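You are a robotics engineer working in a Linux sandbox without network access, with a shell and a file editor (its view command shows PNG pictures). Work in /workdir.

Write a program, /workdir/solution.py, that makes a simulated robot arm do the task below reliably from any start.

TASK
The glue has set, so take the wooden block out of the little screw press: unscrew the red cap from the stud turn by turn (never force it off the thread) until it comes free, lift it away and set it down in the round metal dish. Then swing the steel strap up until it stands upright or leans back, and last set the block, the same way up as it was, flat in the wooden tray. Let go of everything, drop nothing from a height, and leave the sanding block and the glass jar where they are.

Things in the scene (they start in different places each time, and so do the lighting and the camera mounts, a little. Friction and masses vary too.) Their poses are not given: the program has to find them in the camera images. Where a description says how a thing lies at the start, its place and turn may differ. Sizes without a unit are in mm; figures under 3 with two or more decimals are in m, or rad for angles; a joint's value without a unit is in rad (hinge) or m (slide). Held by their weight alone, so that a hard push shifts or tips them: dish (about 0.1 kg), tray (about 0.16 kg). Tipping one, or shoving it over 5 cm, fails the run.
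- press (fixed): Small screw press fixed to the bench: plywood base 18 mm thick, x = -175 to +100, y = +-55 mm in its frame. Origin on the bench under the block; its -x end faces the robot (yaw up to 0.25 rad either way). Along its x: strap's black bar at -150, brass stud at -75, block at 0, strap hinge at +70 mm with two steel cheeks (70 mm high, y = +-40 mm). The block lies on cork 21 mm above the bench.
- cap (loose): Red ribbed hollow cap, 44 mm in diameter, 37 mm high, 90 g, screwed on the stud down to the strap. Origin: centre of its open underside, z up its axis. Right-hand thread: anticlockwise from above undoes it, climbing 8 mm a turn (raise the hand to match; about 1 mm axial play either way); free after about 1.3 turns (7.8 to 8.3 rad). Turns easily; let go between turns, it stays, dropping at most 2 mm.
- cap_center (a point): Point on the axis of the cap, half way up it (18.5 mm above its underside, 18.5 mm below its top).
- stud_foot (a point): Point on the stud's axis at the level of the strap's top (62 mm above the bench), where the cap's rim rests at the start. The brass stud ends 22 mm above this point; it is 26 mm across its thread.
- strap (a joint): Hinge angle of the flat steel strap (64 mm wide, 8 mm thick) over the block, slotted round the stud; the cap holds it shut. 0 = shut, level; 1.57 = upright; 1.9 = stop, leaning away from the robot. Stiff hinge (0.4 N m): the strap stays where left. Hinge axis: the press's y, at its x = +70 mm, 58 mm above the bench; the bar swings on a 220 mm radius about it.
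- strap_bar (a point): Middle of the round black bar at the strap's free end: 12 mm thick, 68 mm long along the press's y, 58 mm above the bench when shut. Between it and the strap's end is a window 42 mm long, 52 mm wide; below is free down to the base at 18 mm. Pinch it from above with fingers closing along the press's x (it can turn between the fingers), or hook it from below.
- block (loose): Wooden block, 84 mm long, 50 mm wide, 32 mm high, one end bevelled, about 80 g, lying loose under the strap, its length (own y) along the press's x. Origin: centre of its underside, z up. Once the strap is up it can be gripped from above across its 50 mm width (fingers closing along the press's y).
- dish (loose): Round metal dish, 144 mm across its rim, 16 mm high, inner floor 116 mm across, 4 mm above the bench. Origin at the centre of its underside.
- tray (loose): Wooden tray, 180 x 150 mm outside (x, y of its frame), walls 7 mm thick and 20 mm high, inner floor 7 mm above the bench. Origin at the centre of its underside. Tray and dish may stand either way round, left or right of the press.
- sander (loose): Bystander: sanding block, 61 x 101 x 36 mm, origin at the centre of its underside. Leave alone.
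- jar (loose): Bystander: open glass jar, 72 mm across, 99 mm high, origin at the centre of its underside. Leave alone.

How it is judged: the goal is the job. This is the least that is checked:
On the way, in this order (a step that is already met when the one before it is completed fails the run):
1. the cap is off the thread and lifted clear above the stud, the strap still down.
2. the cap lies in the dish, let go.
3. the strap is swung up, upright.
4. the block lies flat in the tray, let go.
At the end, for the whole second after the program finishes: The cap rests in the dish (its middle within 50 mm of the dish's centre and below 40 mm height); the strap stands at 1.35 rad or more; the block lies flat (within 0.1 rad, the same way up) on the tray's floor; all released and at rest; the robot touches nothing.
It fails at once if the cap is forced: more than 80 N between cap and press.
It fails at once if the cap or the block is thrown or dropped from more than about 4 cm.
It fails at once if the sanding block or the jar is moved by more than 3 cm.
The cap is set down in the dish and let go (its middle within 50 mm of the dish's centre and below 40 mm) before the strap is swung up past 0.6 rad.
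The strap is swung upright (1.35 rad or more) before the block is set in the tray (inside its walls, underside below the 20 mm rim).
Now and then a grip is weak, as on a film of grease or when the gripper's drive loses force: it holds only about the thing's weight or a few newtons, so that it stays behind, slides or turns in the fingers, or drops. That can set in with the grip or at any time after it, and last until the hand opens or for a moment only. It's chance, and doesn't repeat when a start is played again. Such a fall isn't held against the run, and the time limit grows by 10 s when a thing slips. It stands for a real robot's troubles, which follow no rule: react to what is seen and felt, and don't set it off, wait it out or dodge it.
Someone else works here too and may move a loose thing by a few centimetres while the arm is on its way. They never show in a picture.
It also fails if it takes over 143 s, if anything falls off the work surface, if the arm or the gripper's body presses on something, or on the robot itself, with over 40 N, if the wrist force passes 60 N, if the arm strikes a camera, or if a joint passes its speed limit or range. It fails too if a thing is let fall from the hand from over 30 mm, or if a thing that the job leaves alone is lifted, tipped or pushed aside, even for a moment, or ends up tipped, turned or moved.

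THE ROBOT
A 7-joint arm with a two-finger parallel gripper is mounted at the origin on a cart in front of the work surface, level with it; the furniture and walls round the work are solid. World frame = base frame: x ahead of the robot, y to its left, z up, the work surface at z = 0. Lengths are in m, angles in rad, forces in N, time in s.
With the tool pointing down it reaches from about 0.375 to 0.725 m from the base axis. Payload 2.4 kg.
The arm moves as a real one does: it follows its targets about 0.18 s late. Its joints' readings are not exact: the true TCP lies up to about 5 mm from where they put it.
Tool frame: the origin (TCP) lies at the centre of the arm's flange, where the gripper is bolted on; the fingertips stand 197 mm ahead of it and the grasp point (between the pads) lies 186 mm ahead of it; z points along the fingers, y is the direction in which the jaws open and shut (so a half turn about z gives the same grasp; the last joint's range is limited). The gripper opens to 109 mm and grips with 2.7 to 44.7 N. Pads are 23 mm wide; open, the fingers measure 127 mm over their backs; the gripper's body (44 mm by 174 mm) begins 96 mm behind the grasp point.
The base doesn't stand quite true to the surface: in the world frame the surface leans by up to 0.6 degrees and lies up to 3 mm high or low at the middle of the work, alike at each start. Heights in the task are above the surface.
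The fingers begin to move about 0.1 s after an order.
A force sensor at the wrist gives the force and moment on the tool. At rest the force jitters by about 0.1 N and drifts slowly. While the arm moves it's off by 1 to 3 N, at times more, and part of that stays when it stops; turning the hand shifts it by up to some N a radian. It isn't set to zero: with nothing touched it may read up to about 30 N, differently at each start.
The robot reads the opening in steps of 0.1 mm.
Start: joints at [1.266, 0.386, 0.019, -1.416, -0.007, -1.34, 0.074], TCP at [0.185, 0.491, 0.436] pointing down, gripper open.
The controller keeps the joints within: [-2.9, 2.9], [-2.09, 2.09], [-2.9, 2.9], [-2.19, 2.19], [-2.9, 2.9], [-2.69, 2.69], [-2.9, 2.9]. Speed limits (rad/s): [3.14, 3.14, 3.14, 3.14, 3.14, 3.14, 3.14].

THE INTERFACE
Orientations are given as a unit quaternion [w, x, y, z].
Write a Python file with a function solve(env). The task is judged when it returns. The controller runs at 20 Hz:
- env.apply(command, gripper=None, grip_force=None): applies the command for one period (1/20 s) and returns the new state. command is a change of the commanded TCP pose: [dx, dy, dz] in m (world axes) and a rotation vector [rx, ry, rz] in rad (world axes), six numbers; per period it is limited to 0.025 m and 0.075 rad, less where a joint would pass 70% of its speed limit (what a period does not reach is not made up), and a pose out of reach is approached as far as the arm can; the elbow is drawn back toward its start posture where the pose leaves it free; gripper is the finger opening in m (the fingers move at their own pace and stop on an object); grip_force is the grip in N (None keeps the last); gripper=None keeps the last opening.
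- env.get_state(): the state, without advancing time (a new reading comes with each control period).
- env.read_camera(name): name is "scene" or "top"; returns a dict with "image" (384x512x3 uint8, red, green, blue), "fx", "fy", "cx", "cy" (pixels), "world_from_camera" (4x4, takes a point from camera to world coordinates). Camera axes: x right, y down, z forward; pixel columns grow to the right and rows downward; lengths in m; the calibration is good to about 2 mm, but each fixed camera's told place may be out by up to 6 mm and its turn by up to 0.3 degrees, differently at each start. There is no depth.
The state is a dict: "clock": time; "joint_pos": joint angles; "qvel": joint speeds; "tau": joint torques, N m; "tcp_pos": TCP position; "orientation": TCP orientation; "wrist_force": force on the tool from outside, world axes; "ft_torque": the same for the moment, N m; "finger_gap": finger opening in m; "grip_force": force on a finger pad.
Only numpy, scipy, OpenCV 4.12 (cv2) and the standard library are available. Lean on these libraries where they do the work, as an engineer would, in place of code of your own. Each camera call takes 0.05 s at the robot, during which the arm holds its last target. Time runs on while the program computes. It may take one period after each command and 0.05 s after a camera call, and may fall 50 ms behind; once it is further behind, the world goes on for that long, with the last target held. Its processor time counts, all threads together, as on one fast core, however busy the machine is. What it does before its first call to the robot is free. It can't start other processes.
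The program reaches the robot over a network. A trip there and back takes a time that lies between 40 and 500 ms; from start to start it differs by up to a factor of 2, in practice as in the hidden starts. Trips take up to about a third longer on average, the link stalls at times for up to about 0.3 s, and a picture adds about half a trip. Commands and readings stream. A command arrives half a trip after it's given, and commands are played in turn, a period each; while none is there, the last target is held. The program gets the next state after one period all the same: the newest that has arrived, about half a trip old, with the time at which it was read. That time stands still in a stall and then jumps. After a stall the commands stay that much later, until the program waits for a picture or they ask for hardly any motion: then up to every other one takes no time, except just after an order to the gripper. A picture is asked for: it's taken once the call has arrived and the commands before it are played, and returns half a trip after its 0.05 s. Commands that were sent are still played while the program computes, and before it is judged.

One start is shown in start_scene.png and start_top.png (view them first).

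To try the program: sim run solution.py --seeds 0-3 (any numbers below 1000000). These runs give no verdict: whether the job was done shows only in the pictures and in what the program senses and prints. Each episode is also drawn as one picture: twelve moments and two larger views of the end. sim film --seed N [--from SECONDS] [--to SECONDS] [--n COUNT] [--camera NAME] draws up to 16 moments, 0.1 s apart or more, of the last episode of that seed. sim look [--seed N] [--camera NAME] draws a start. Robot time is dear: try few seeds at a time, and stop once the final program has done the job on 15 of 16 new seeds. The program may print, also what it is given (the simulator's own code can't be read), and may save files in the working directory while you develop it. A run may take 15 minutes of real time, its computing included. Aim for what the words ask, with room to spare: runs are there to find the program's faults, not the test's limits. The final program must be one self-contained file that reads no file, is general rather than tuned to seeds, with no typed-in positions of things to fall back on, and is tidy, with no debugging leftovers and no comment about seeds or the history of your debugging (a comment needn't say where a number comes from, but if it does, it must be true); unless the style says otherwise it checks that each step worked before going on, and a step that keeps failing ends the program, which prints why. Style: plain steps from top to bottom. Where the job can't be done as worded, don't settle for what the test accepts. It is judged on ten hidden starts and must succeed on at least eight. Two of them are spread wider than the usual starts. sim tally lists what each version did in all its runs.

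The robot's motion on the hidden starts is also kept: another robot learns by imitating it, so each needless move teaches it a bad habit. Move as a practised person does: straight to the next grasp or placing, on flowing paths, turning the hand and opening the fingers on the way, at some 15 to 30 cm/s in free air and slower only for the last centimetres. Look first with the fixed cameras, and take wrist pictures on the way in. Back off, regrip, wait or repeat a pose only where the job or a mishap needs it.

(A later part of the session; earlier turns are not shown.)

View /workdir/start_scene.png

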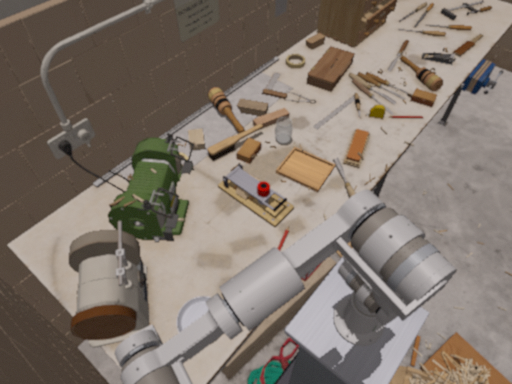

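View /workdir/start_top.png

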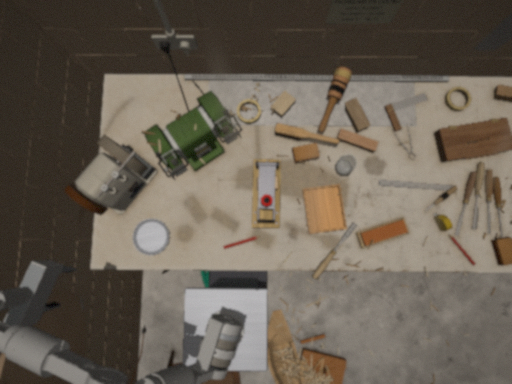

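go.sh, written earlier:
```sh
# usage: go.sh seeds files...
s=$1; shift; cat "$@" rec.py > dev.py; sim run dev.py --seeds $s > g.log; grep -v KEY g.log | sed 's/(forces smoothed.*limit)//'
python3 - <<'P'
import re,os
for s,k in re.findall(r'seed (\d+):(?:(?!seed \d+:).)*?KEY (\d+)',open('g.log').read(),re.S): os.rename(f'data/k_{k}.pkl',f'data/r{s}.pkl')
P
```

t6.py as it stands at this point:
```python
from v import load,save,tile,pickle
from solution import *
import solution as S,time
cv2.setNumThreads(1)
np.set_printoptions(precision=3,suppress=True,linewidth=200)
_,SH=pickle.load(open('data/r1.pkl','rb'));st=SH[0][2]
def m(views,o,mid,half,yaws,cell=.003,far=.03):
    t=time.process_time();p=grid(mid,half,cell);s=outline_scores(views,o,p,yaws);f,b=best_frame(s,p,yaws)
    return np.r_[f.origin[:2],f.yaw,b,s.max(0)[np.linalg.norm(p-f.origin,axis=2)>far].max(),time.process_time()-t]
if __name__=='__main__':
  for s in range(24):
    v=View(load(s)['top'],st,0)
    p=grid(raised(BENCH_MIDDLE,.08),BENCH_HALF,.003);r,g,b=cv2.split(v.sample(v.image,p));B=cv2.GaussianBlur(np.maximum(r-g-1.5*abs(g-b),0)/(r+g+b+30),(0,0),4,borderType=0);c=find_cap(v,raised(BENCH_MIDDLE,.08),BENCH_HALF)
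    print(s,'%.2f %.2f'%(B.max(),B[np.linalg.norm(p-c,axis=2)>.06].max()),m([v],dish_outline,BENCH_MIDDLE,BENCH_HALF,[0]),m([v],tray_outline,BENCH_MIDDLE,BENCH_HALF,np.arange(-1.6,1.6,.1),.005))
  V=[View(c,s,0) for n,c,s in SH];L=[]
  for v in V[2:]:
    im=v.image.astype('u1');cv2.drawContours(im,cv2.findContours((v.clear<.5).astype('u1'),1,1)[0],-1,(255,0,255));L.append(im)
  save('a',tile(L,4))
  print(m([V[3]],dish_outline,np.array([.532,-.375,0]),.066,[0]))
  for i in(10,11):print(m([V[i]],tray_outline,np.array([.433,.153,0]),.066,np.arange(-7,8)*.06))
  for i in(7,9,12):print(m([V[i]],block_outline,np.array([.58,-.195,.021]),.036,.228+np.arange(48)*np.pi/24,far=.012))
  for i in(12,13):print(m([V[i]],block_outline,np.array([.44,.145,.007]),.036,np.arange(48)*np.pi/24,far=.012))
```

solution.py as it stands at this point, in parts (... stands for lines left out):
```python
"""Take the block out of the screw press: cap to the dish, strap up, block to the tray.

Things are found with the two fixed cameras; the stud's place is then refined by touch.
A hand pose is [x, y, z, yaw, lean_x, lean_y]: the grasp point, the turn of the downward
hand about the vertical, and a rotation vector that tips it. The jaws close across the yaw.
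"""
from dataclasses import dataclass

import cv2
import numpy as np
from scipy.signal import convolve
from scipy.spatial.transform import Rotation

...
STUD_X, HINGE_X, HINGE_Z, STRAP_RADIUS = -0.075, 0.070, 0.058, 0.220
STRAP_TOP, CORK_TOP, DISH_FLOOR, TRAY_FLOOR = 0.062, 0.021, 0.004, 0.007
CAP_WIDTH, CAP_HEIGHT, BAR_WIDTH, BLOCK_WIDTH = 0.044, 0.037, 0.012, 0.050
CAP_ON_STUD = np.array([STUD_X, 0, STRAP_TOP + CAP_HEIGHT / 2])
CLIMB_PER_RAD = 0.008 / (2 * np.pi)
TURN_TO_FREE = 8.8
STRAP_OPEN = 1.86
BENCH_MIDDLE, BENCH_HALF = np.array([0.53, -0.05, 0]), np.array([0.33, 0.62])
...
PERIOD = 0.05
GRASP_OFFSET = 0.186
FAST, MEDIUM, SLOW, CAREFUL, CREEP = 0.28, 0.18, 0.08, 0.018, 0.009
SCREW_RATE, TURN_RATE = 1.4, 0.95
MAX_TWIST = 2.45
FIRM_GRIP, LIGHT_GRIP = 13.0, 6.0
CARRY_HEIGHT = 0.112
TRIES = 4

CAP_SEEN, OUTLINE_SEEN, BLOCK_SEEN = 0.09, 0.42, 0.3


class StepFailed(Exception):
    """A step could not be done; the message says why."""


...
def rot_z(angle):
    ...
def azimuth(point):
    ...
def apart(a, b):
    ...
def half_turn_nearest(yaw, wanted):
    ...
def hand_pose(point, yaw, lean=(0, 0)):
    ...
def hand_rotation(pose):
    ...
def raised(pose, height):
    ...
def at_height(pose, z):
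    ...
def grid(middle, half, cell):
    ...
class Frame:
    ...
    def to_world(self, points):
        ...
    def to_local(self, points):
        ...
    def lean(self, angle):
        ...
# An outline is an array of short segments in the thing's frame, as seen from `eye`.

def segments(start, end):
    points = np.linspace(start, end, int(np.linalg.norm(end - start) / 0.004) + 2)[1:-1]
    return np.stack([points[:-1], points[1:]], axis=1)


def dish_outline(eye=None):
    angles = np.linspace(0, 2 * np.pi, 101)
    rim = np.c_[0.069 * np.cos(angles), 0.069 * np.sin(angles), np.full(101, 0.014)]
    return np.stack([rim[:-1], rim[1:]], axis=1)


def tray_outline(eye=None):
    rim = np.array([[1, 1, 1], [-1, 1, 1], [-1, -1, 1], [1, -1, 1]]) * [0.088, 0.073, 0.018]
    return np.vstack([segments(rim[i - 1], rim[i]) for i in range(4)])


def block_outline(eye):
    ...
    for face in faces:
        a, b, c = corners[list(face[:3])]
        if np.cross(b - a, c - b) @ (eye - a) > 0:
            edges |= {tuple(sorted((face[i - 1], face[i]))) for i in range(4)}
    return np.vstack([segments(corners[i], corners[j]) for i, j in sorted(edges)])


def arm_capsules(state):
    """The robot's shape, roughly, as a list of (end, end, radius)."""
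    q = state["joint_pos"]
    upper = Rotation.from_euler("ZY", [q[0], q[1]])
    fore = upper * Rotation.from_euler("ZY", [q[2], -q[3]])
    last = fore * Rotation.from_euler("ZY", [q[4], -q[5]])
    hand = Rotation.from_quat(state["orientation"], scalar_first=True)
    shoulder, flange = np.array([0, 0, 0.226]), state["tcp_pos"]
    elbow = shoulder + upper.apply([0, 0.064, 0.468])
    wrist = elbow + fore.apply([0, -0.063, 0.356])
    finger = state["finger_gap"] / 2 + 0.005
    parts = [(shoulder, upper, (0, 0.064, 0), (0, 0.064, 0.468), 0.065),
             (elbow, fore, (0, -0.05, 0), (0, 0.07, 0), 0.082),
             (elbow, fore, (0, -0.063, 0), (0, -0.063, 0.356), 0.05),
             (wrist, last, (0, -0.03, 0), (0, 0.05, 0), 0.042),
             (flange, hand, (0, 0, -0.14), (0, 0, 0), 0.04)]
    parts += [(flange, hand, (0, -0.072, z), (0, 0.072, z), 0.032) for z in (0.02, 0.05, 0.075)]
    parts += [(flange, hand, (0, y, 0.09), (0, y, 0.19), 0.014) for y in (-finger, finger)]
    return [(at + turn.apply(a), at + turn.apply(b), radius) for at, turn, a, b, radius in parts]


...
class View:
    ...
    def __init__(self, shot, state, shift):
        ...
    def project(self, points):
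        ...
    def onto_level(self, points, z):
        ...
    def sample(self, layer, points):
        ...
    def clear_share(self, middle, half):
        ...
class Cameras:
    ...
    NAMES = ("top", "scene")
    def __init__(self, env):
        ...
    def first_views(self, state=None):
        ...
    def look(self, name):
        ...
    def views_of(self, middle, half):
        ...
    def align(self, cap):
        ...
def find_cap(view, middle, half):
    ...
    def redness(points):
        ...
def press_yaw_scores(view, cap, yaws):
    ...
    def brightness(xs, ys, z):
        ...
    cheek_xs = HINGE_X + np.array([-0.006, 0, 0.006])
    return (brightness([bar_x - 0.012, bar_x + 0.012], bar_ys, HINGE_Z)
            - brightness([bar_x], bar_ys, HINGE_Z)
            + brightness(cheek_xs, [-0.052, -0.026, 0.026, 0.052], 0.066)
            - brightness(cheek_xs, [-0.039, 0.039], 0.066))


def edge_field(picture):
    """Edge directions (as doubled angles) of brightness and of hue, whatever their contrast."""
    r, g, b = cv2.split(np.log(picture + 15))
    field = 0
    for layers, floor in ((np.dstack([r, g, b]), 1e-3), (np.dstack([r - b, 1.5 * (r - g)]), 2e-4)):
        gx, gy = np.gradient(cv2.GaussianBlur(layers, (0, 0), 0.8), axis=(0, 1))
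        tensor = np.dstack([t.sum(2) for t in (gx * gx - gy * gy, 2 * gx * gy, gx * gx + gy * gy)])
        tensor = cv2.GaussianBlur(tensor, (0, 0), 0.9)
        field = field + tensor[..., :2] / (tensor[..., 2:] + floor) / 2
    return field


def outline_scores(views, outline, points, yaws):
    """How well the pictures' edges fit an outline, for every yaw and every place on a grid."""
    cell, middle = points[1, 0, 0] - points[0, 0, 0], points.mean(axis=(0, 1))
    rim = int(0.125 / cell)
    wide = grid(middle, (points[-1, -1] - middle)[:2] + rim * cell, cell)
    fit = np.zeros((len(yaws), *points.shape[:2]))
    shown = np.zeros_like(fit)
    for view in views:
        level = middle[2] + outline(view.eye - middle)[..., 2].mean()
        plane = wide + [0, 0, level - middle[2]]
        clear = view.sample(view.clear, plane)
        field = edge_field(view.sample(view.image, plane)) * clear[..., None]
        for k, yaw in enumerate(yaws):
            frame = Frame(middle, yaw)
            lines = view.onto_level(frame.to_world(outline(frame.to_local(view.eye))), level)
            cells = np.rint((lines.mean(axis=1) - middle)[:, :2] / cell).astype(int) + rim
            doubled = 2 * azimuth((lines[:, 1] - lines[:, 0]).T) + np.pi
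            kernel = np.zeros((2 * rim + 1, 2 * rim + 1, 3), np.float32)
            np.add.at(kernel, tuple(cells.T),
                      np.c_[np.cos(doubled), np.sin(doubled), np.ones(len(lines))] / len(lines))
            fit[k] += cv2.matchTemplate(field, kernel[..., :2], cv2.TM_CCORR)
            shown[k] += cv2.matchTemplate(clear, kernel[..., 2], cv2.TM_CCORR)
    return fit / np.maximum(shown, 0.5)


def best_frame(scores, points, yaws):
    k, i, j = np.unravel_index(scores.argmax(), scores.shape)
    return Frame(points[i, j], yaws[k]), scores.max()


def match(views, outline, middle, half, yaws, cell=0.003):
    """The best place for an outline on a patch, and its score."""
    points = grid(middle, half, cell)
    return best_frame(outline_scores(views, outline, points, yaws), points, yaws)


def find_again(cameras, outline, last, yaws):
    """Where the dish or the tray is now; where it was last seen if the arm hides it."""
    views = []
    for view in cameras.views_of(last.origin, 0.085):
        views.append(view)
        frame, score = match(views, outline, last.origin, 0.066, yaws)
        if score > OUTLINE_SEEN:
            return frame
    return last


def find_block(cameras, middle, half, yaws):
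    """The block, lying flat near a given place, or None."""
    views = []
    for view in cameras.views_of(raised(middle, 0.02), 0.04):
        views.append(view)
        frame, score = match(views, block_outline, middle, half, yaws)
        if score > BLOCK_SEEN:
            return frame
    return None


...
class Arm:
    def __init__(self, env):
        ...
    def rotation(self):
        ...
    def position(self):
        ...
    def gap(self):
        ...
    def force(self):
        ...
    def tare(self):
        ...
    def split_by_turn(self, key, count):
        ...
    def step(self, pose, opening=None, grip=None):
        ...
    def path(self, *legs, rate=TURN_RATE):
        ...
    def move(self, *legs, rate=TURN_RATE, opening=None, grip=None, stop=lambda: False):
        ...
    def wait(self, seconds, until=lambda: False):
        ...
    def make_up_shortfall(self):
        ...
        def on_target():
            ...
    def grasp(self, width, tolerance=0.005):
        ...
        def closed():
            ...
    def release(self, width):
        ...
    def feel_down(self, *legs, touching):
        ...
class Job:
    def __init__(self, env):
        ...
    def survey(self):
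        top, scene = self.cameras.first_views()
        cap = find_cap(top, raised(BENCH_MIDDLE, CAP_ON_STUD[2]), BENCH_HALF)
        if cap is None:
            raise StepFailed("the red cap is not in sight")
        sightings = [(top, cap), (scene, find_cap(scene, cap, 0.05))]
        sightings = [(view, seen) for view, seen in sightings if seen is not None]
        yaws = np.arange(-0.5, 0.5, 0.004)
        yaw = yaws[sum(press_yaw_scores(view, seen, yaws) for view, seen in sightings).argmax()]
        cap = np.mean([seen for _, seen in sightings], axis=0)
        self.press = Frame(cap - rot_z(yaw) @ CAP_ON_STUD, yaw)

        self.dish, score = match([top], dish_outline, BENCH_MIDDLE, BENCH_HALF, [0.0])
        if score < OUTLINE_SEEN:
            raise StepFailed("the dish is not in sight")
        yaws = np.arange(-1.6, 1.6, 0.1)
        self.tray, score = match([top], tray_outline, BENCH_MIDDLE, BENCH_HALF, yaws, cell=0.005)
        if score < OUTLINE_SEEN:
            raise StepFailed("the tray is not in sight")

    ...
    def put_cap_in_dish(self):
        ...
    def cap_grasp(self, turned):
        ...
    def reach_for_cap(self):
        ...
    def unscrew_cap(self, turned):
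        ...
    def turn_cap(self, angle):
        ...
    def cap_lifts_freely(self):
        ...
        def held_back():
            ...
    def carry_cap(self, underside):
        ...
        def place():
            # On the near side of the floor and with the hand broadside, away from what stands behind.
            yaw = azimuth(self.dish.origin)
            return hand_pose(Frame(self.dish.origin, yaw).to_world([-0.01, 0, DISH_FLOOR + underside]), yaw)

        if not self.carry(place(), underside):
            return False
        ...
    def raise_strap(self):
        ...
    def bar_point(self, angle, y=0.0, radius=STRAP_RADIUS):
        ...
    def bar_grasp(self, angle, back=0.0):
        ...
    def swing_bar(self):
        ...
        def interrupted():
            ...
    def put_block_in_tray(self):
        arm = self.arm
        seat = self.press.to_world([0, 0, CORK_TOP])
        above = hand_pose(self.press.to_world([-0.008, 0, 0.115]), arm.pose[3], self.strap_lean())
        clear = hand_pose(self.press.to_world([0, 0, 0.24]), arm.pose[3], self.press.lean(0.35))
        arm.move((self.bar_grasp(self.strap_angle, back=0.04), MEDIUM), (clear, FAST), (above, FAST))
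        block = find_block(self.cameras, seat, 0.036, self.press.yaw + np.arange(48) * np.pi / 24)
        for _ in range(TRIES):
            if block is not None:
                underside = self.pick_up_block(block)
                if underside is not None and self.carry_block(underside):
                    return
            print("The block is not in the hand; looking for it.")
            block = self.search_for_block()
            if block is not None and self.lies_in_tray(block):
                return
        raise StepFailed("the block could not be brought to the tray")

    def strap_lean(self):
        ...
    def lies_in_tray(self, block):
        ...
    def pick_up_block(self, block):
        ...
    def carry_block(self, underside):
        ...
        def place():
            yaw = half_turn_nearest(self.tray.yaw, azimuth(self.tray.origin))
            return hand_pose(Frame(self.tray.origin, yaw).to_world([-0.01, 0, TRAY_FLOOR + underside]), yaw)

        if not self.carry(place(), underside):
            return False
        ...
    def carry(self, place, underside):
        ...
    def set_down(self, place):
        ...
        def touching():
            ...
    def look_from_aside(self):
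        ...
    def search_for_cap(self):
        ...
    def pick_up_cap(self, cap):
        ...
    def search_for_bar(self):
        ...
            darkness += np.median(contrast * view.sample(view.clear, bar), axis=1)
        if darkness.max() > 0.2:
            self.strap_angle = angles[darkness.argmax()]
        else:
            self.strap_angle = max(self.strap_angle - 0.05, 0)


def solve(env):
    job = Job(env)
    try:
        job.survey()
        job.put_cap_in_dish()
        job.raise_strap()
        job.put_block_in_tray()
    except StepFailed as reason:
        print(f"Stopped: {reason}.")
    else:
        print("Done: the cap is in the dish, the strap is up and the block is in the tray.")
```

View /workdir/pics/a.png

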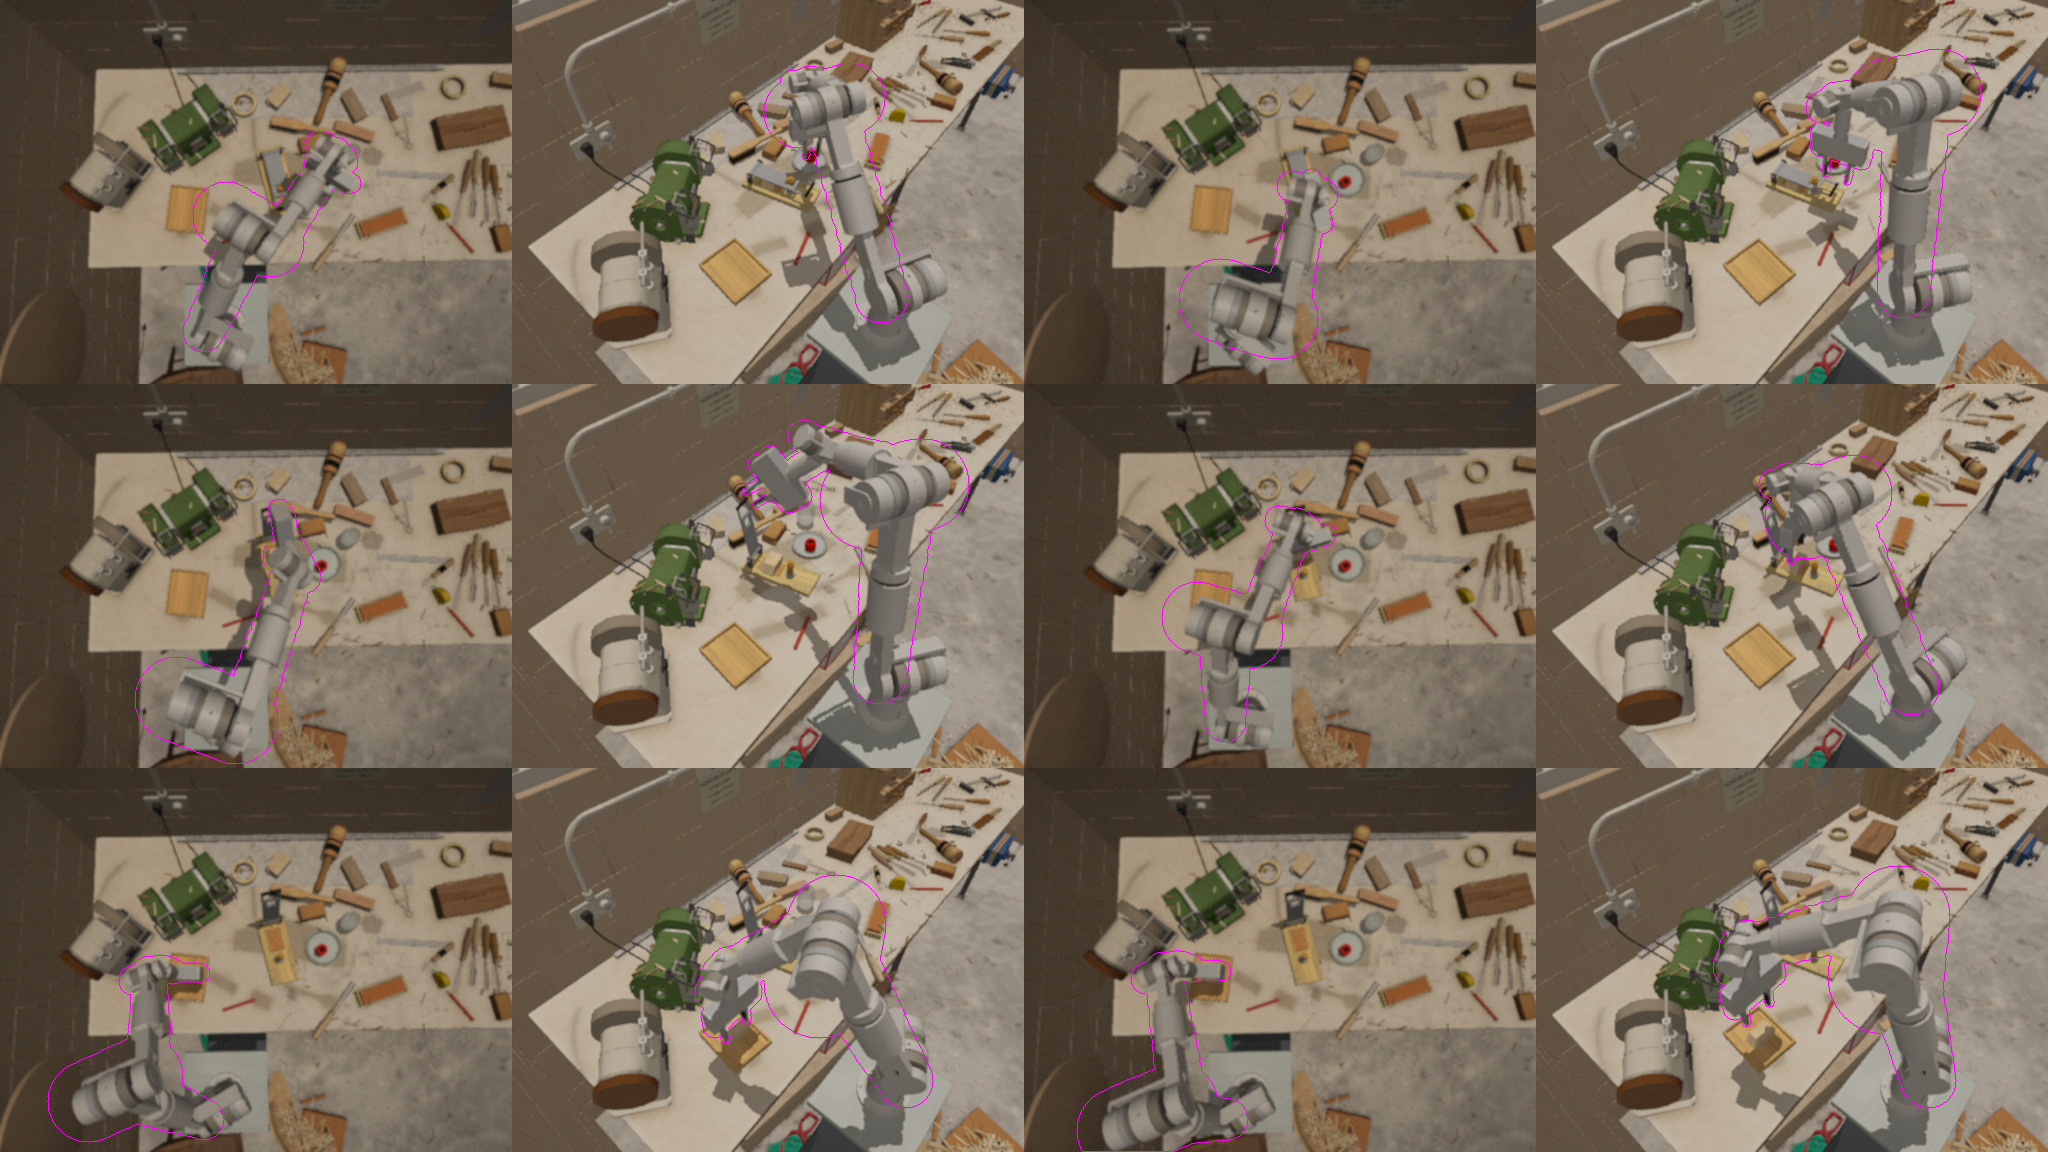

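```bash
cd /workdir; cat > ed.py <<'E'
s=open('solution.py').read()
def rep(a,b,n=1):
    global s
    assert s.count(a)>=1,a
    s=s.replace(a,b)
def between(a,b,new):
    global s
    i=s.index(a);j=s.index(b,i);s=s[:i]+new+s[j:]
def done(): open('solution.py','w').write(s)
E
python3 - <<'E'
from ed import *
rep("(0, 0.064, 0.468), 0.065)","(0, 0.064, 0.468), 0.05)")
rep("(0, -0.05, 0), (0, 0.07, 0), 0.082)","(0, -0.05, 0), (0, 0.04, 0), 0.056)")
rep("(0, -0.063, 0.356), 0.05)","(0, -0.063, 0.356), 0.04)")
rep("(0, -0.03, 0), (0, 0.05, 0), 0.042)","(0, -0.03, 0), (0, 0.04, 0), 0.034)")
rep("(0, 0, 0), 0.04)]","(0, 0, 0), 0.032)]")
rep("0.069 * np.cos(angles), 0.069 * np.sin(angles)","0.073 * np.cos(angles), 0.073 * np.sin(angles)")
rep("[0.088, 0.073, 0.018]","[0.090, 0.075, 0.016]")
between("def edge_field","def best_frame",'''def edge_field(picture):
    """Edges, whatever their contrast: their doubled direction, and which way the hue warms."""
    logs = cv2.GaussianBlur(np.log(picture + 15), (0, 0), 0.7)
    gx, gy = np.gradient(logs, axis=(0, 1))
    tensor = np.dstack([t.sum(2) for t in (gx * gx - gy * gy, 2 * gx * gy, gx * gx + gy * gy)])
    tensor = cv2.GaussianBlur(tensor, (0, 0), 0.7)
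    warming = np.dstack(np.gradient(cv2.GaussianBlur(logs[..., 0] - logs[..., 2], (0, 0), 0.8)))

    def scaled(vectors, size, floor):
        strongest = cv2.dilate(size, np.ones((5, 5), np.uint8))
        return vectors / ((size + strongest) / 2 + floor)[..., None]

    return np.dstack([scaled(tensor[..., :2], tensor[..., 2], 5e-4),
                      scaled(warming, np.linalg.norm(warming, axis=2), 0.01)])


def outline_scores(views, outline, warmth, points, yaws):
    """How well the pictures' edges fit an outline, for every yaw and every place on a grid.

    `warmth` is WARMER or COOLER: the thing's hue against that of its surroundings.
    """
    cell, middle = points[1, 0, 0] - points[0, 0, 0], points.mean(axis=(0, 1))
    rim = int(np.linalg.norm(outline(views[0].eye), axis=2).max() / cell) + 4
    wide = grid(middle, (points[-1, -1] - middle)[:2] + rim * cell, cell)
    fit = np.zeros((len(yaws), *points.shape[:2]))
    shown = np.zeros_like(fit)
    for view in views:
        level = middle[2] + outline(view.eye - middle)[..., 2].mean()
        plane = wide + [0, 0, level - middle[2]]
        clear = view.sample(view.clear, plane)
        field = edge_field(view.sample(view.image, plane)) * clear[..., None]
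        for k, yaw in enumerate(yaws):
            frame = Frame(middle, yaw)
            lines = view.onto_level(frame.to_world(outline(frame.to_local(view.eye))), level) - middle
            places = lines.mean(axis=1)[:, :2]
            normals = np.cross(lines[:, 1] - lines[:, 0], [0, 0, 1])[:, :2]
            inward = azimuth(normals.T) + np.pi * ((normals * places).sum(axis=1) > 0)
            expected = np.c_[np.cos(2 * inward), np.sin(2 * inward),
                             warmth * np.cos(inward), warmth * np.sin(inward), np.ones(len(lines))]
            kernel = np.zeros((2 * rim + 1, 2 * rim + 1, 5), np.float32)
            np.add.at(kernel, tuple(np.rint(places / cell).astype(int).T + rim), expected / len(lines))
            fit[k] += cv2.matchTemplate(field, kernel[..., :4], cv2.TM_CCORR)
            shown[k] += cv2.matchTemplate(clear, kernel[..., 4], cv2.TM_CCORR)
    return fit / np.maximum(shown, 0.5)


''')
rep("def match(views, outline, middle","def match(views, outline, warmth, middle")
rep("outline_scores(views, outline, points, yaws), points","outline_scores(views, outline, warmth, points, yaws), points")
rep("def find_again(cameras, outline, last","def find_again(cameras, outline, warmth, last")
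rep("match(views, outline, last","match(views, outline, warmth, last")
rep(" dish_outline, "," dish_outline, COOLER, ")
rep(" tray_outline, "," tray_outline, WARMER, ")
rep(" block_outline, "," block_outline, COOLER, ")
rep("CAP_SEEN, OUT","WARMER, COOLER = 1, -1\nCAP_SEEN, OUT")
rep('''

def solve(env)''','''
    def search_for_block(self):
        """The block, lying flat on the press, in the tray or on the bench near the hand."""
        arm = self.arm
        lost_at = arm.position
        arm.release(BLOCK_WIDTH)
        views, before = self.look_from_aside(), self.cameras.first_views()
        yaws, found = np.arange(32) * np.pi / 16, []
        for level, warmth in ((CORK_TOP, COOLER), (TRAY_FLOOR, COOLER), (0.0, WARMER)):
            points = grid(at_height(lost_at, level), 0.15, 0.003)
            on_press = np.all(np.abs(self.press.to_local(points)[..., :2] - [-0.0375, 0]) < [0.1375, 0.055], axis=2)
            in_tray = np.all(np.abs(self.tray.to_local(points)[..., :2]) < [0.09, 0.075], axis=2)
            here = np.select([on_press, in_tray], [CORK_TOP, TRAY_FLOOR], 0.0) == level
            if here.any():
                scores = outline_scores(views, block_outline, warmth, points, yaws)
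                if level == 0.0:
                    # Other pieces of wood lie on the bench; they were there at the start too.
                    scores -= np.maximum(outline_scores(before, block_outline, warmth, points, yaws), 0)
                found.append(best_frame(scores * here, points, yaws))
        block, score = max(found, key=lambda item: item[1])
        if score < BLOCK_SEEN:
            raise StepFailed("the block was lost and is not seen lying flat")
        return block


def solve(env)''')
rep("if block is not None and self.lies_in_tray(block):\n                return\n","if self.lies_in_tray(block):\n                return\n")
done()
E
sed -i 's/outline_scores(views,o,p,yaws)/outline_scores(views,o,1 if o is tray_outline else -1,p,yaws)/' t6.py; python3 t6.py
```

```text
0 0.29 0.06 [0.5   0.103 0.    1.18  0.617 0.082] [ 0.545 -0.44  -0.1    1.696  1.019  0.319]
1 0.32 0.05 [ 0.542 -0.38   0.     1.262  0.643  0.063] [ 0.435  0.155 -0.1    1.738  0.97   0.311]
2 0.30 0.06 [ 0.461 -0.278  0.     1.359  0.713  0.062] [0.42  0.2   0.    1.63  0.981 0.308]
3 0.23 0.06 [0.434 0.241 0.    1.487 0.682 0.066] [ 0.49  -0.41   0.1    1.621  1.019  0.321]
4 0.26 0.07 [0.419 0.19  0.    1.034 0.711 0.059] [ 0.445 -0.275 -0.1    1.573  1.031  0.287]
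5 0.24 0.06 [ 0.551 -0.395  0.     1.243  0.682  0.059] [0.37  0.26  0.1   1.634 1.013 0.3  ]
6 0.16 0.07 [ 0.425 -0.326  0.     1.042  0.686  0.061] [0.375 0.205 0.1   1.591 1.01  0.297]
7 0.24 0.06 [ 0.512 -0.449  0.     1.368  0.644  0.058] [0.465 0.2   0.    1.663 0.99  0.3  ]
8 0.23 0.05 [ 0.563 -0.413  0.     1.024  0.707  0.062] [0.46  0.08  0.    1.565 0.998 0.287]
9 0.25 0.06 [0.407 0.238 0.    1.34  0.781 0.056] [ 0.485 -0.4   -0.1    1.703  1.001  0.283]
10 0.21 0.05 [ 0.446 -0.302  0.     1.22   0.651  0.057] [ 0.38   0.28  -0.1    1.694  0.994  0.277]
11 0.32 0.07 [ 0.356 -0.305  0.     1.331  0.635  0.055] [0.405 0.215 0.1   1.622 0.994 0.285]
12 0.23 0.06 [0.377 0.25  0.    1.345 0.743 0.064] [ 0.48  -0.31   0.1    1.574  1.008  0.281]
13 0.18 0.05 [ 0.47  -0.398  0.     1.159  0.628  0.056] [0.45  0.14  0.1   1.699 0.985 0.289]
14 0.31 0.07 [ 0.455 -0.383  0.     1.457  0.799  0.056] [0.415 0.195 0.2   1.726 1.062 0.288]
15 0.14 0.06 [ 0.389 -0.344  0.     0.798  0.706  0.056] [0.475 0.15  0.    1.752 1.    0.276]
16 0.26 0.06 [ 0.377 -0.317  0.     1.247  0.667  0.057] [0.42  0.145 0.    1.701 1.017 0.283]
17 0.19 0.05 [0.425 0.088 0.    1.376 0.695 0.061] [ 0.465 -0.345  0.1    1.553  0.891  0.289]
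18 0.28 0.06 [ 0.437 -0.362  0.     1.314  0.648  0.058] [0.42  0.225 0.    1.643 0.975 0.279]
19 0.22 0.05 [ 0.527 -0.395  0.     1.293  0.759  0.059] [ 0.41   0.13  -0.2    1.699  0.953  0.289]
20 0.32 0.06 [0.509 0.196 0.    1.347 0.608 0.06 ] [ 0.465 -0.37  -0.1    1.577  1.066  0.294]
21 0.19 0.05 [ 0.53  -0.383  0.     1.248  0.675  0.055] [0.405 0.195 0.2   1.701 0.954 0.288]
22 0.25 0.06 [ 0.473 -0.407  0.     1.271  0.701  0.059] [ 0.43   0.19  -0.1    1.534  1.056  0.302]
23 0.32 0.07 [ 0.518 -0.389  0.     1.317  0.636  0.057] [0.485 0.12  0.    1.616 0.945 0.298]
[ 0.547 -0.387  0.     1.071  0.407  0.008]
[ 0.433  0.156 -0.12   1.644  0.942  0.077]
[ 0.436  0.156 -0.12   1.688  1.104  0.077]
[ 0.58  -0.192  0.228  0.971  0.777  0.109]
[ 0.583 -0.195  0.228  0.746  0.646  0.111]
[ 0.598 -0.231  2.061  0.244  0.211  0.117]
[0.437 0.154 3.011 1.106 0.926 0.115]
[0.44  0.148 0.    1.115 0.772 0.116]
```

```bash
cd /workdir; cat > t7.py <<'E'
from t6 import *
def ring(rs):
    a=np.linspace(0,2*np.pi,101);L=[]
    for r in rs:
        rim=np.c_[r*np.cos(a),r*np.sin(a),np.full(101,.014 if r>.066 else .008)];L.append(np.stack([rim[:-1],rim[1:]],1))
    L=np.vstack(L);return lambda e=None:L
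V=[View(load(s)['top'],st,0) for s in range(24)]
for rs in([.073],[.071],[.069],[.072,.062],[.072,.072,.061],[.072,.059]):
  for w in(0,-.4,-.7):
    R=[]
    for v in V:
        p=grid(BENCH_MIDDLE,BENCH_HALF,.003);s=outline_scores([v],ring(rs),w,p,[0]);f,b=best_frame(s,p,[0]);R.append((b,s[0][np.linalg.norm(p-f.origin,axis=2)>.03].max()))
    R=np.array(R);print(rs,w,R[:,0].min().round(2),R[:,1].max().round(2),np.sort(R[:,0]/R[:,1])[:4])
E
python3 t7.py
```

```text
[0.073] 0 0.46 0.39 [1.301 1.311 1.341 1.44 ]
[0.073] -0.4 0.68 0.54 [1.531 1.559 1.566 1.576]
[0.073] -0.7 0.77 0.66 [1.331 1.484 1.501 1.567]
[0.071] 0 0.44 0.47 [1.185 1.191 1.295 1.447]
[0.071] -0.4 0.71 0.56 [1.484 1.487 1.537 1.611]
[0.071] -0.7 0.78 0.68 [1.32  1.441 1.56  1.57 ]
[0.069] 0 0.54 0.45 [1.367 1.398 1.447 1.458]
[0.069] -0.4 0.74 0.59 [1.414 1.424 1.453 1.552]
[0.069] -0.7 0.79 0.71 [1.363 1.415 1.435 1.451]
[0.072, 0.062] 0 0.52 0.37 [1.689 1.744 1.77  1.963]
[0.072, 0.062] -0.4 0.74 0.51 [1.637 1.711 1.778 1.794]
[0.072, 0.062] -0.7 0.85 0.62 [1.589 1.622 1.666 1.677]
[0.072, 0.072, 0.061] 0 0.51 0.34 [1.693 1.899 1.922 1.988]
[0.072, 0.072, 0.061] -0.4 0.73 0.47 [1.739 1.821 1.895 1.914]
[0.072, 0.072, 0.061] -0.7 0.87 0.58 [1.618 1.681 1.786 1.817]
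[0.072, 0.059] 0 0.52 0.34 [1.729 1.782 2.037 2.054]
[0.072, 0.059] -0.4 0.72 0.46 [1.787 1.847 1.856 1.864]
[0.072, 0.059] -0.7 0.85 0.56 [1.715 1.758 1.761 1.777]
```

```bash
cd /workdir; python3 - <<'E'
from ed import *
between("def dish_outline","def tray_outline",'''def dish_outline(eye):
    angles = np.linspace(0, 2 * np.pi, 101)
    rings = [np.c_[radius * np.cos(angles), radius * np.sin(angles), np.full(101, z)]
             for radius, z in ((0.072, 0.014), (0.059, 0.008))]
    return np.vstack([np.stack([ring[:-1], ring[1:]], axis=1) for ring in rings])


''')
rep("eye=None","eye")
rep("def arm_capsules",'''# warmth: how much the hue counts, positive if the thing is warmer in colour than its surroundings.
Shape = namedtuple("Shape", "outline warmth least_score")
DISH = Shape(dish_outline, -0.5, 0.5)
TRAY = Shape(tray_outline, 1.0, 1.15)
BLOCK_ON_WOOD = Shape(block_outline, -1.0, 0.55)
BLOCK_ON_BENCH = Shape(block_outline, 1.0, 0.4)


def arm_capsules''')
rep("WARMER, COOLER = 1, -1\nCAP_SEEN, OUTLINE_SEEN, BLOCK_SEEN = 0.09, 0.42, 0.3","LEAST_REDNESS = 0.09")
rep("CAP_SEEN","LEAST_REDNESS")
between("def outline_scores","    cell, middle",'''def outline_scores(views, shape, points, yaws):
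    """How well the pictures' edges fit a shape, for every yaw and every place on a grid."""
    outline, warmth, _ = shape
''')
rep("views, outline, warmth,","views, shape,");rep("cameras, outline, warmth,","cameras, shape,")
rep("dish_outline, COOLER","DISH");rep("tray_outline, WARMER","TRAY");rep("block_outline, COOLER","BLOCK_ON_WOOD")
rep("score > OUTLINE_SEEN","score > shape.least_score");rep("score > BLOCK_SEEN","score > BLOCK_ON_WOOD.least_score")
rep('OUTLINE_SEEN:\n            raise StepFailed("the dish','DISH.least_score:\n            raise StepFailed("the dish')
rep("OUTLINE_SEEN","TRAY.least_score")
rep("level, warmth in ((CORK_TOP, COOLER), (TRAY_FLOOR, COOLER), (0.0, WARMER))","level, shape in ((CORK_TOP, BLOCK_ON_WOOD), (TRAY_FLOOR, BLOCK_ON_WOOD), (0.0, BLOCK_ON_BENCH))")
rep("block_outline, warmth,","shape,");rep("best_frame(scores * here,","best_frame(scores * here - shape.least_score,");rep("score < BLOCK_SEEN","score < 0")
rep("best place for an outline","best place for a shape")
done()
E
cat > dbg.py <<'E'

_match=match
def match(views,shape,middle,half,yaws,cell=.003):
    f,s=_match(views,shape,middle,half,yaws,cell)
    print(shape.outline.__name__[:5],['ST'[int(v.eye[2]>1.25)] for v in views],np.round(f.origin[:2],3),'off',np.round((f.origin-middle)[:2]*1e3),'yaw %.2f score %.2f'%(f.yaw,s));return f,s
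E
cat > sm.py <<'E'
import pickle,numpy as np,sys,itertools
np.set_printoptions(precision=0,suppress=True,linewidth=220)
for sd in sys.argv[1:]:
  log,_=pickle.load(open(f'data/r{sd}.pkl','rb'));print('seed',sd)
  for k,g in itertools.groupby(log,lambda l:l[0]):
    g=list(g);F=np.array([l[3] for l in g]);Q=np.array([l[4]['qvel'] for l in g]);s=g[-1][4]
    print(' %5.1f %4.1f %-40s'%(g[0][4]['clock'],len(g)/20,k[:40]),'F',F[np.linalg.norm(F,axis=1).argmax()],'p',g[-1][2]*1e3,'gap %.1f qv %.1f q7 %.2f q4 %.2f'%(s['finger_gap']*1e3,abs(Q).max(),s['joint_pos'][6],s['joint_pos'][3]))
E
bash go.sh 20-21 solution.py dbg.py; python3 sm.py 20 21
```

```text
seed 20: stopped at 0.00 s: the program stopped with an error, or used up its computing time (0.0 s)
  peaks : {'wrist_N': 0.0, 'joint_speed': 0.0}
  printed:
    Traceback (most recent call last):
      File "/workdir/dev.py", line 135, in <module>
        Shape = namedtuple("Shape", "outline warmth least_score")
                ^^^^^^^^^^
    NameError: name 'namedtuple' is not defined
seed 21: stopped at 0.00 s: the program stopped with an error, or used up its computing time (0.0 s)
  peaks : {'wrist_N': 0.0, 'joint_speed': 0.0}
  printed:
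    Traceback (most recent call last):
      File "/workdir/dev.py", line 135, in <module>
        Shape = namedtuple("Shape", "outline warmth least_score")
                ^^^^^^^^^^
    NameError: name 'namedtuple' is not defined
2 run
Traceback (most recent call last):
  File "/workdir/sm.py", line 4, in <module>
    log,_=pickle.load(open(f'data/r{sd}.pkl','rb'));print('seed',sd)
                      ~~~~^^^^^^^^^^^^^^^^^^^^^^^^
FileNotFoundError: [Errno 2] No such file or directory: 'data/r20.pkl'
```

```bash
cd /workdir; sed -i 's/^from dataclasses import/from collections import namedtuple\n&/' solution.py; python3 -c "import solution" && bash go.sh 20-21 solution.py dbg.py; python3 sm.py 20 21
```

```text
seed 20: ran (49.78 s, 0.48 s of it while the program computed)
  peaks : {'wrist_N': 33.75, 'joint_speed': 0.7}; upsets: ['dish was moved 26 mm at 2.9 s']
  printed:
    dish_ ['T'] [0.509 0.196] off [-21. 246.] yaw 0.00 score 0.83
    tray_ ['T'] [ 0.465 -0.37 ] off [ -65. -320.] yaw -0.10 score 1.58
    dish_ ['S'] [0.491 0.217] off [-18.  21.] yaw 0.00 score 0.68
    The bar is not in the hand; looking for it.
    The bar is not in the hand; looking for it.
    The bar is not in the hand; looking for it.
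    The bar is not in the hand; looking for it.
    Stopped: the strap could not be swung up.
seed 21: stopped at 32.17 s: the arm or the gripper's body pressed on something with over 40 N (32.17 s, 0.43 s of it while the program computed)
  peaks : {'wrist_N': 30.34, 'joint_speed': 0.73}
  printed:
    dish_ ['T'] [ 0.53  -0.383] off [   0. -333.] yaw 0.00 score 0.90
    tray_ ['T'] [0.405 0.195] off [-125.  245.] yaw 0.20 score 1.70
    dish_ ['S'] [ 0.521 -0.38 ] off [-9.  3.] yaw 0.00 score 0.59
    The bar is not in the hand; looking for it.
seed 20 drawn, picture: /workdir/pics/film_34_20.png
seed 21 drawn, picture: /workdir/pics/film_34_21.png
2 run
seed 20
   1.2  4.0 move<reach_for_cap<put_cap_in_dish:816   F [  2. -14.  -1.] p [ 556. -151.  100.] gap 85.0 qv 0.9 q7 2.25 q4 -1.40
   5.2  0.1 grasp<unscrew_cap<put_cap_in_dish:816    F [-1. -0.  1.] p [ 556. -151.   96.] gap 85.0 qv 0.2 q7 2.26 q4 -1.41
   5.3  0.7 wait<grasp<unscrew_cap<put_cap_in_dish:8 F [-4.  5.  3.] p [ 554. -148.   83.] gap 43.5 qv 0.3 q7 2.31 q4 -1.44
   6.0  3.5 turn_cap<unscrew_cap<put_cap_in_dish:816 F [-5.  6.  2.] p [ 556. -151.   88.] gap 43.5 qv 1.3 q7 -1.26 q4 -1.62
   9.5  0.1 release<unscrew_cap<put_cap_in_dish:816  F [-5.  1. -0.] p [ 556. -151.   88.] gap 43.5 qv 1.2 q7 -1.31 q4 -1.62
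   9.6  0.2 wait<release<unscrew_cap<put_cap_in_dish F [-3.  0.  1.] p [ 557. -152.   89.] gap 43.5 qv 1.1 q7 -1.51 q4 -1.62
   9.8  3.5 move<unscrew_cap<put_cap_in_dish:816     F [-2. -1. -1.] p [ 557. -145.   91.] gap 66.0 qv 1.3 q7 1.93 q4 -1.42
  13.3  0.1 grasp<unscrew_cap<put_cap_in_dish:816    F [-1. -0. -0.] p [ 557. -145.   91.] gap 66.0 qv 1.2 q7 1.99 q4 -1.41
  13.4  0.6 wait<grasp<unscrew_cap<put_cap_in_dish:8 F [-1. -0.  0.] p [ 557. -146.   89.] gap 43.5 qv 1.1 q7 2.26 q4 -1.42
  14.0  3.5 turn_cap<unscrew_cap<put_cap_in_dish:816 F [-4.  3.  3.] p [ 554. -150.   95.] gap 43.5 qv 1.3 q7 -1.27 q4 -1.62
  17.5  0.8 move<cap_lifts_freely<unscrew_cap<put_ca F [2. 1. 4.] p [ 553. -148.   99.] gap 43.8 qv 1.2 q7 -1.64 q4 -1.60
  18.3  0.1 wait<cap_lifts_freely<unscrew_cap<put_ca F [ 0. -0. -1.] p [ 553. -148.  100.] gap 43.8 qv 0.2 q7 -1.65 q4 -1.60
  18.3  2.5 move<carry<carry_cap<put_cap_in_dish:816 F [-1. -1. -3.] p [504. 183.  92.] gap 43.5 qv 1.3 q7 0.05 q4 -1.65
  21.3  1.6 move<feel_down<set_down<carry_cap<put_ca F [0. 0. 6.] p [483. 212.  28.] gap 43.5 qv 0.1 q7 0.08 q4 -1.73
  22.8  0.1 feel_down<set_down<carry_cap<put_cap_in_ F [0. 0. 9.] p [483. 212.  28.] gap 43.5 qv 0.0 q7 0.08 q4 -1.73
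  22.9  0.1 release<set_down<carry_cap<put_cap_in_di F [ 0.  1. 11.] p [483. 212.  28.] gap 43.5 qv 0.0 q7 0.08 q4 -1.73
  22.9  0.2 wait<release<set_down<carry_cap<put_cap_ F [-1. -0. 17.] p [484. 212.  27.] gap 43.5 qv 0.0 q7 0.07 q4 -1.73
  23.1  3.2 move<raise_strap:817                     F [-2. -0. 15.] p [ 482. -149.   71.] gap 42.0 qv 1.5 q7 -1.77 q4 -1.78
  26.4  0.1 grasp<raise_strap:817                    F [1. 0. 1.] p [ 482. -149.   68.] gap 42.0 qv 0.2 q7 -1.77 q4 -1.78
  26.4  0.7 wait<grasp<raise_strap:817               F [-3.  3.  5.] p [ 479. -149.   56.] gap 11.8 qv 0.1 q7 -1.78 q4 -1.79
  27.1  2.4 move<swing_bar<raise_strap:817           F [-10.   5.  28.] p [ 618. -149.  263.] gap 11.8 qv 2.1 q7 -1.71 q4 -0.23
  29.4  0.1 release<raise_strap:817                  F [-12.   4.  29.] p [ 618. -149.  261.] gap 11.9 qv 2.1 q7 -1.71 q4 -0.23
  29.5  0.2 wait<release<raise_strap:817             F [-14.   4.  31.] p [ 619. -152.  253.] gap 11.9 qv 2.2 q7 -1.71 q4 -0.24
  29.7  0.7 move<search_for_bar<raise_strap:817      F [-12.  -1.  30.] p [ 629. -145.  242.] gap 34.0 qv 2.0 q7 -1.75 q4 -0.24
  31.2  2.1 move<raise_strap:817                     F [ 12.  -0. -16.] p [ 489. -141.  222.] gap 42.0 qv 2.1 q7 -2.81 q4 1.11
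  33.3  0.1 grasp<raise_strap:817                    F [1. 1. 1.] p [ 488. -141.  219.] gap 42.0 qv 0.2 q7 -2.82 q4 1.12
  33.4  2.0 wait<grasp<raise_strap:817               F [1. 0. 2.] p [ 484. -140.  208.] gap 0.5 qv 0.2 q7 -2.84 q4 1.16
  35.4  0.1 release<raise_strap:817                  F [1. 0. 1.] p [ 484. -140.  208.] gap 0.5 qv 0.0 q7 -2.84 q4 1.16
  35.4  0.2 wait<release<raise_strap:817             F [1. 1. 1.] p [ 484. -140.  208.] gap 0.5 qv 0.0 q7 -2.84 q4 1.16
  35.6  0.7 move<search_for_bar<raise_strap:817      F [2. 1. 1.] p [ 490. -139.  221.] gap 34.0 qv 0.4 q7 -2.81 q4 1.11
  37.2  1.8 move<raise_strap:817                     F [2. 1. 1.] p [ 459. -140.  205.] gap 42.0 qv 0.5 q7 -2.88 q4 1.28
  39.0  0.1 grasp<raise_strap:817                    F [1. 0. 1.] p [ 458. -140.  201.] gap 42.0 qv 0.2 q7 -2.89 q4 1.29
  39.0  2.0 wait<grasp<raise_strap:817               F [1. 1. 1.] p [ 455. -141.  192.] gap 0.5 qv 0.2 q7 -2.89 q4 1.32
  41.0  0.1 release<raise_strap:817                  F [1. 0. 1.] p [ 455. -141.  192.] gap 0.5 qv 0.0 q7 -2.89 q4 1.32
  41.0  0.2 wait<release<raise_strap:817             F [1. 0. 1.] p [ 455. -141.  192.] gap 0.5 qv 0.0 q7 -2.89 q4 1.32
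  41.2  0.7 move<search_for_bar<raise_strap:817      F [1. 1. 1.] p [ 460. -139.  206.] gap 34.0 qv 0.3 q7 -2.87 q4 1.28
  42.8  1.6 move<raise_strap:817                     F [1. 1. 2.] p [ 460. -140.  206.] gap 42.0 qv 0.2 q7 -2.86 q4 1.28
  44.5  0.1 grasp<raise_strap:817                    F [1. 0. 1.] p [ 459. -139.  203.] gap 42.0 qv 0.2 q7 -2.86 q4 1.29
  44.5  2.0 wait<grasp<raise_strap:817               F [1. 2. 2.] p [ 455. -141.  192.] gap 0.5 qv 0.1 q7 -2.87 q4 1.32
  46.5  0.1 release<raise_strap:817                  F [1. 0. 1.] p [ 455. -141.  192.] gap 0.5 qv 0.0 q7 -2.87 q4 1.32
  46.6  0.2 wait<release<raise_strap:817             F [1. 1. 1.] p [ 455. -141.  192.] gap 0.5 qv 0.0 q7 -2.87 q4 1.32
  46.8  0.7 move<search_for_bar<raise_strap:817      F [1. 1. 1.] p [ 460. -140.  205.] gap 34.0 qv 0.3 q7 -2.85 q4 1.28
Traceback (most recent call last):
  File "/workdir/sm.py", line 4, in <module>
    log,_=pickle.load(open(f'data/r{sd}.pkl','rb'));print('seed',sd)
                      ~~~~^^^^^^^^^^^^^^^^^^^^^^^^
FileNotFoundError: [Errno 2] No such file or directory: 'data/r21.pkl'
```

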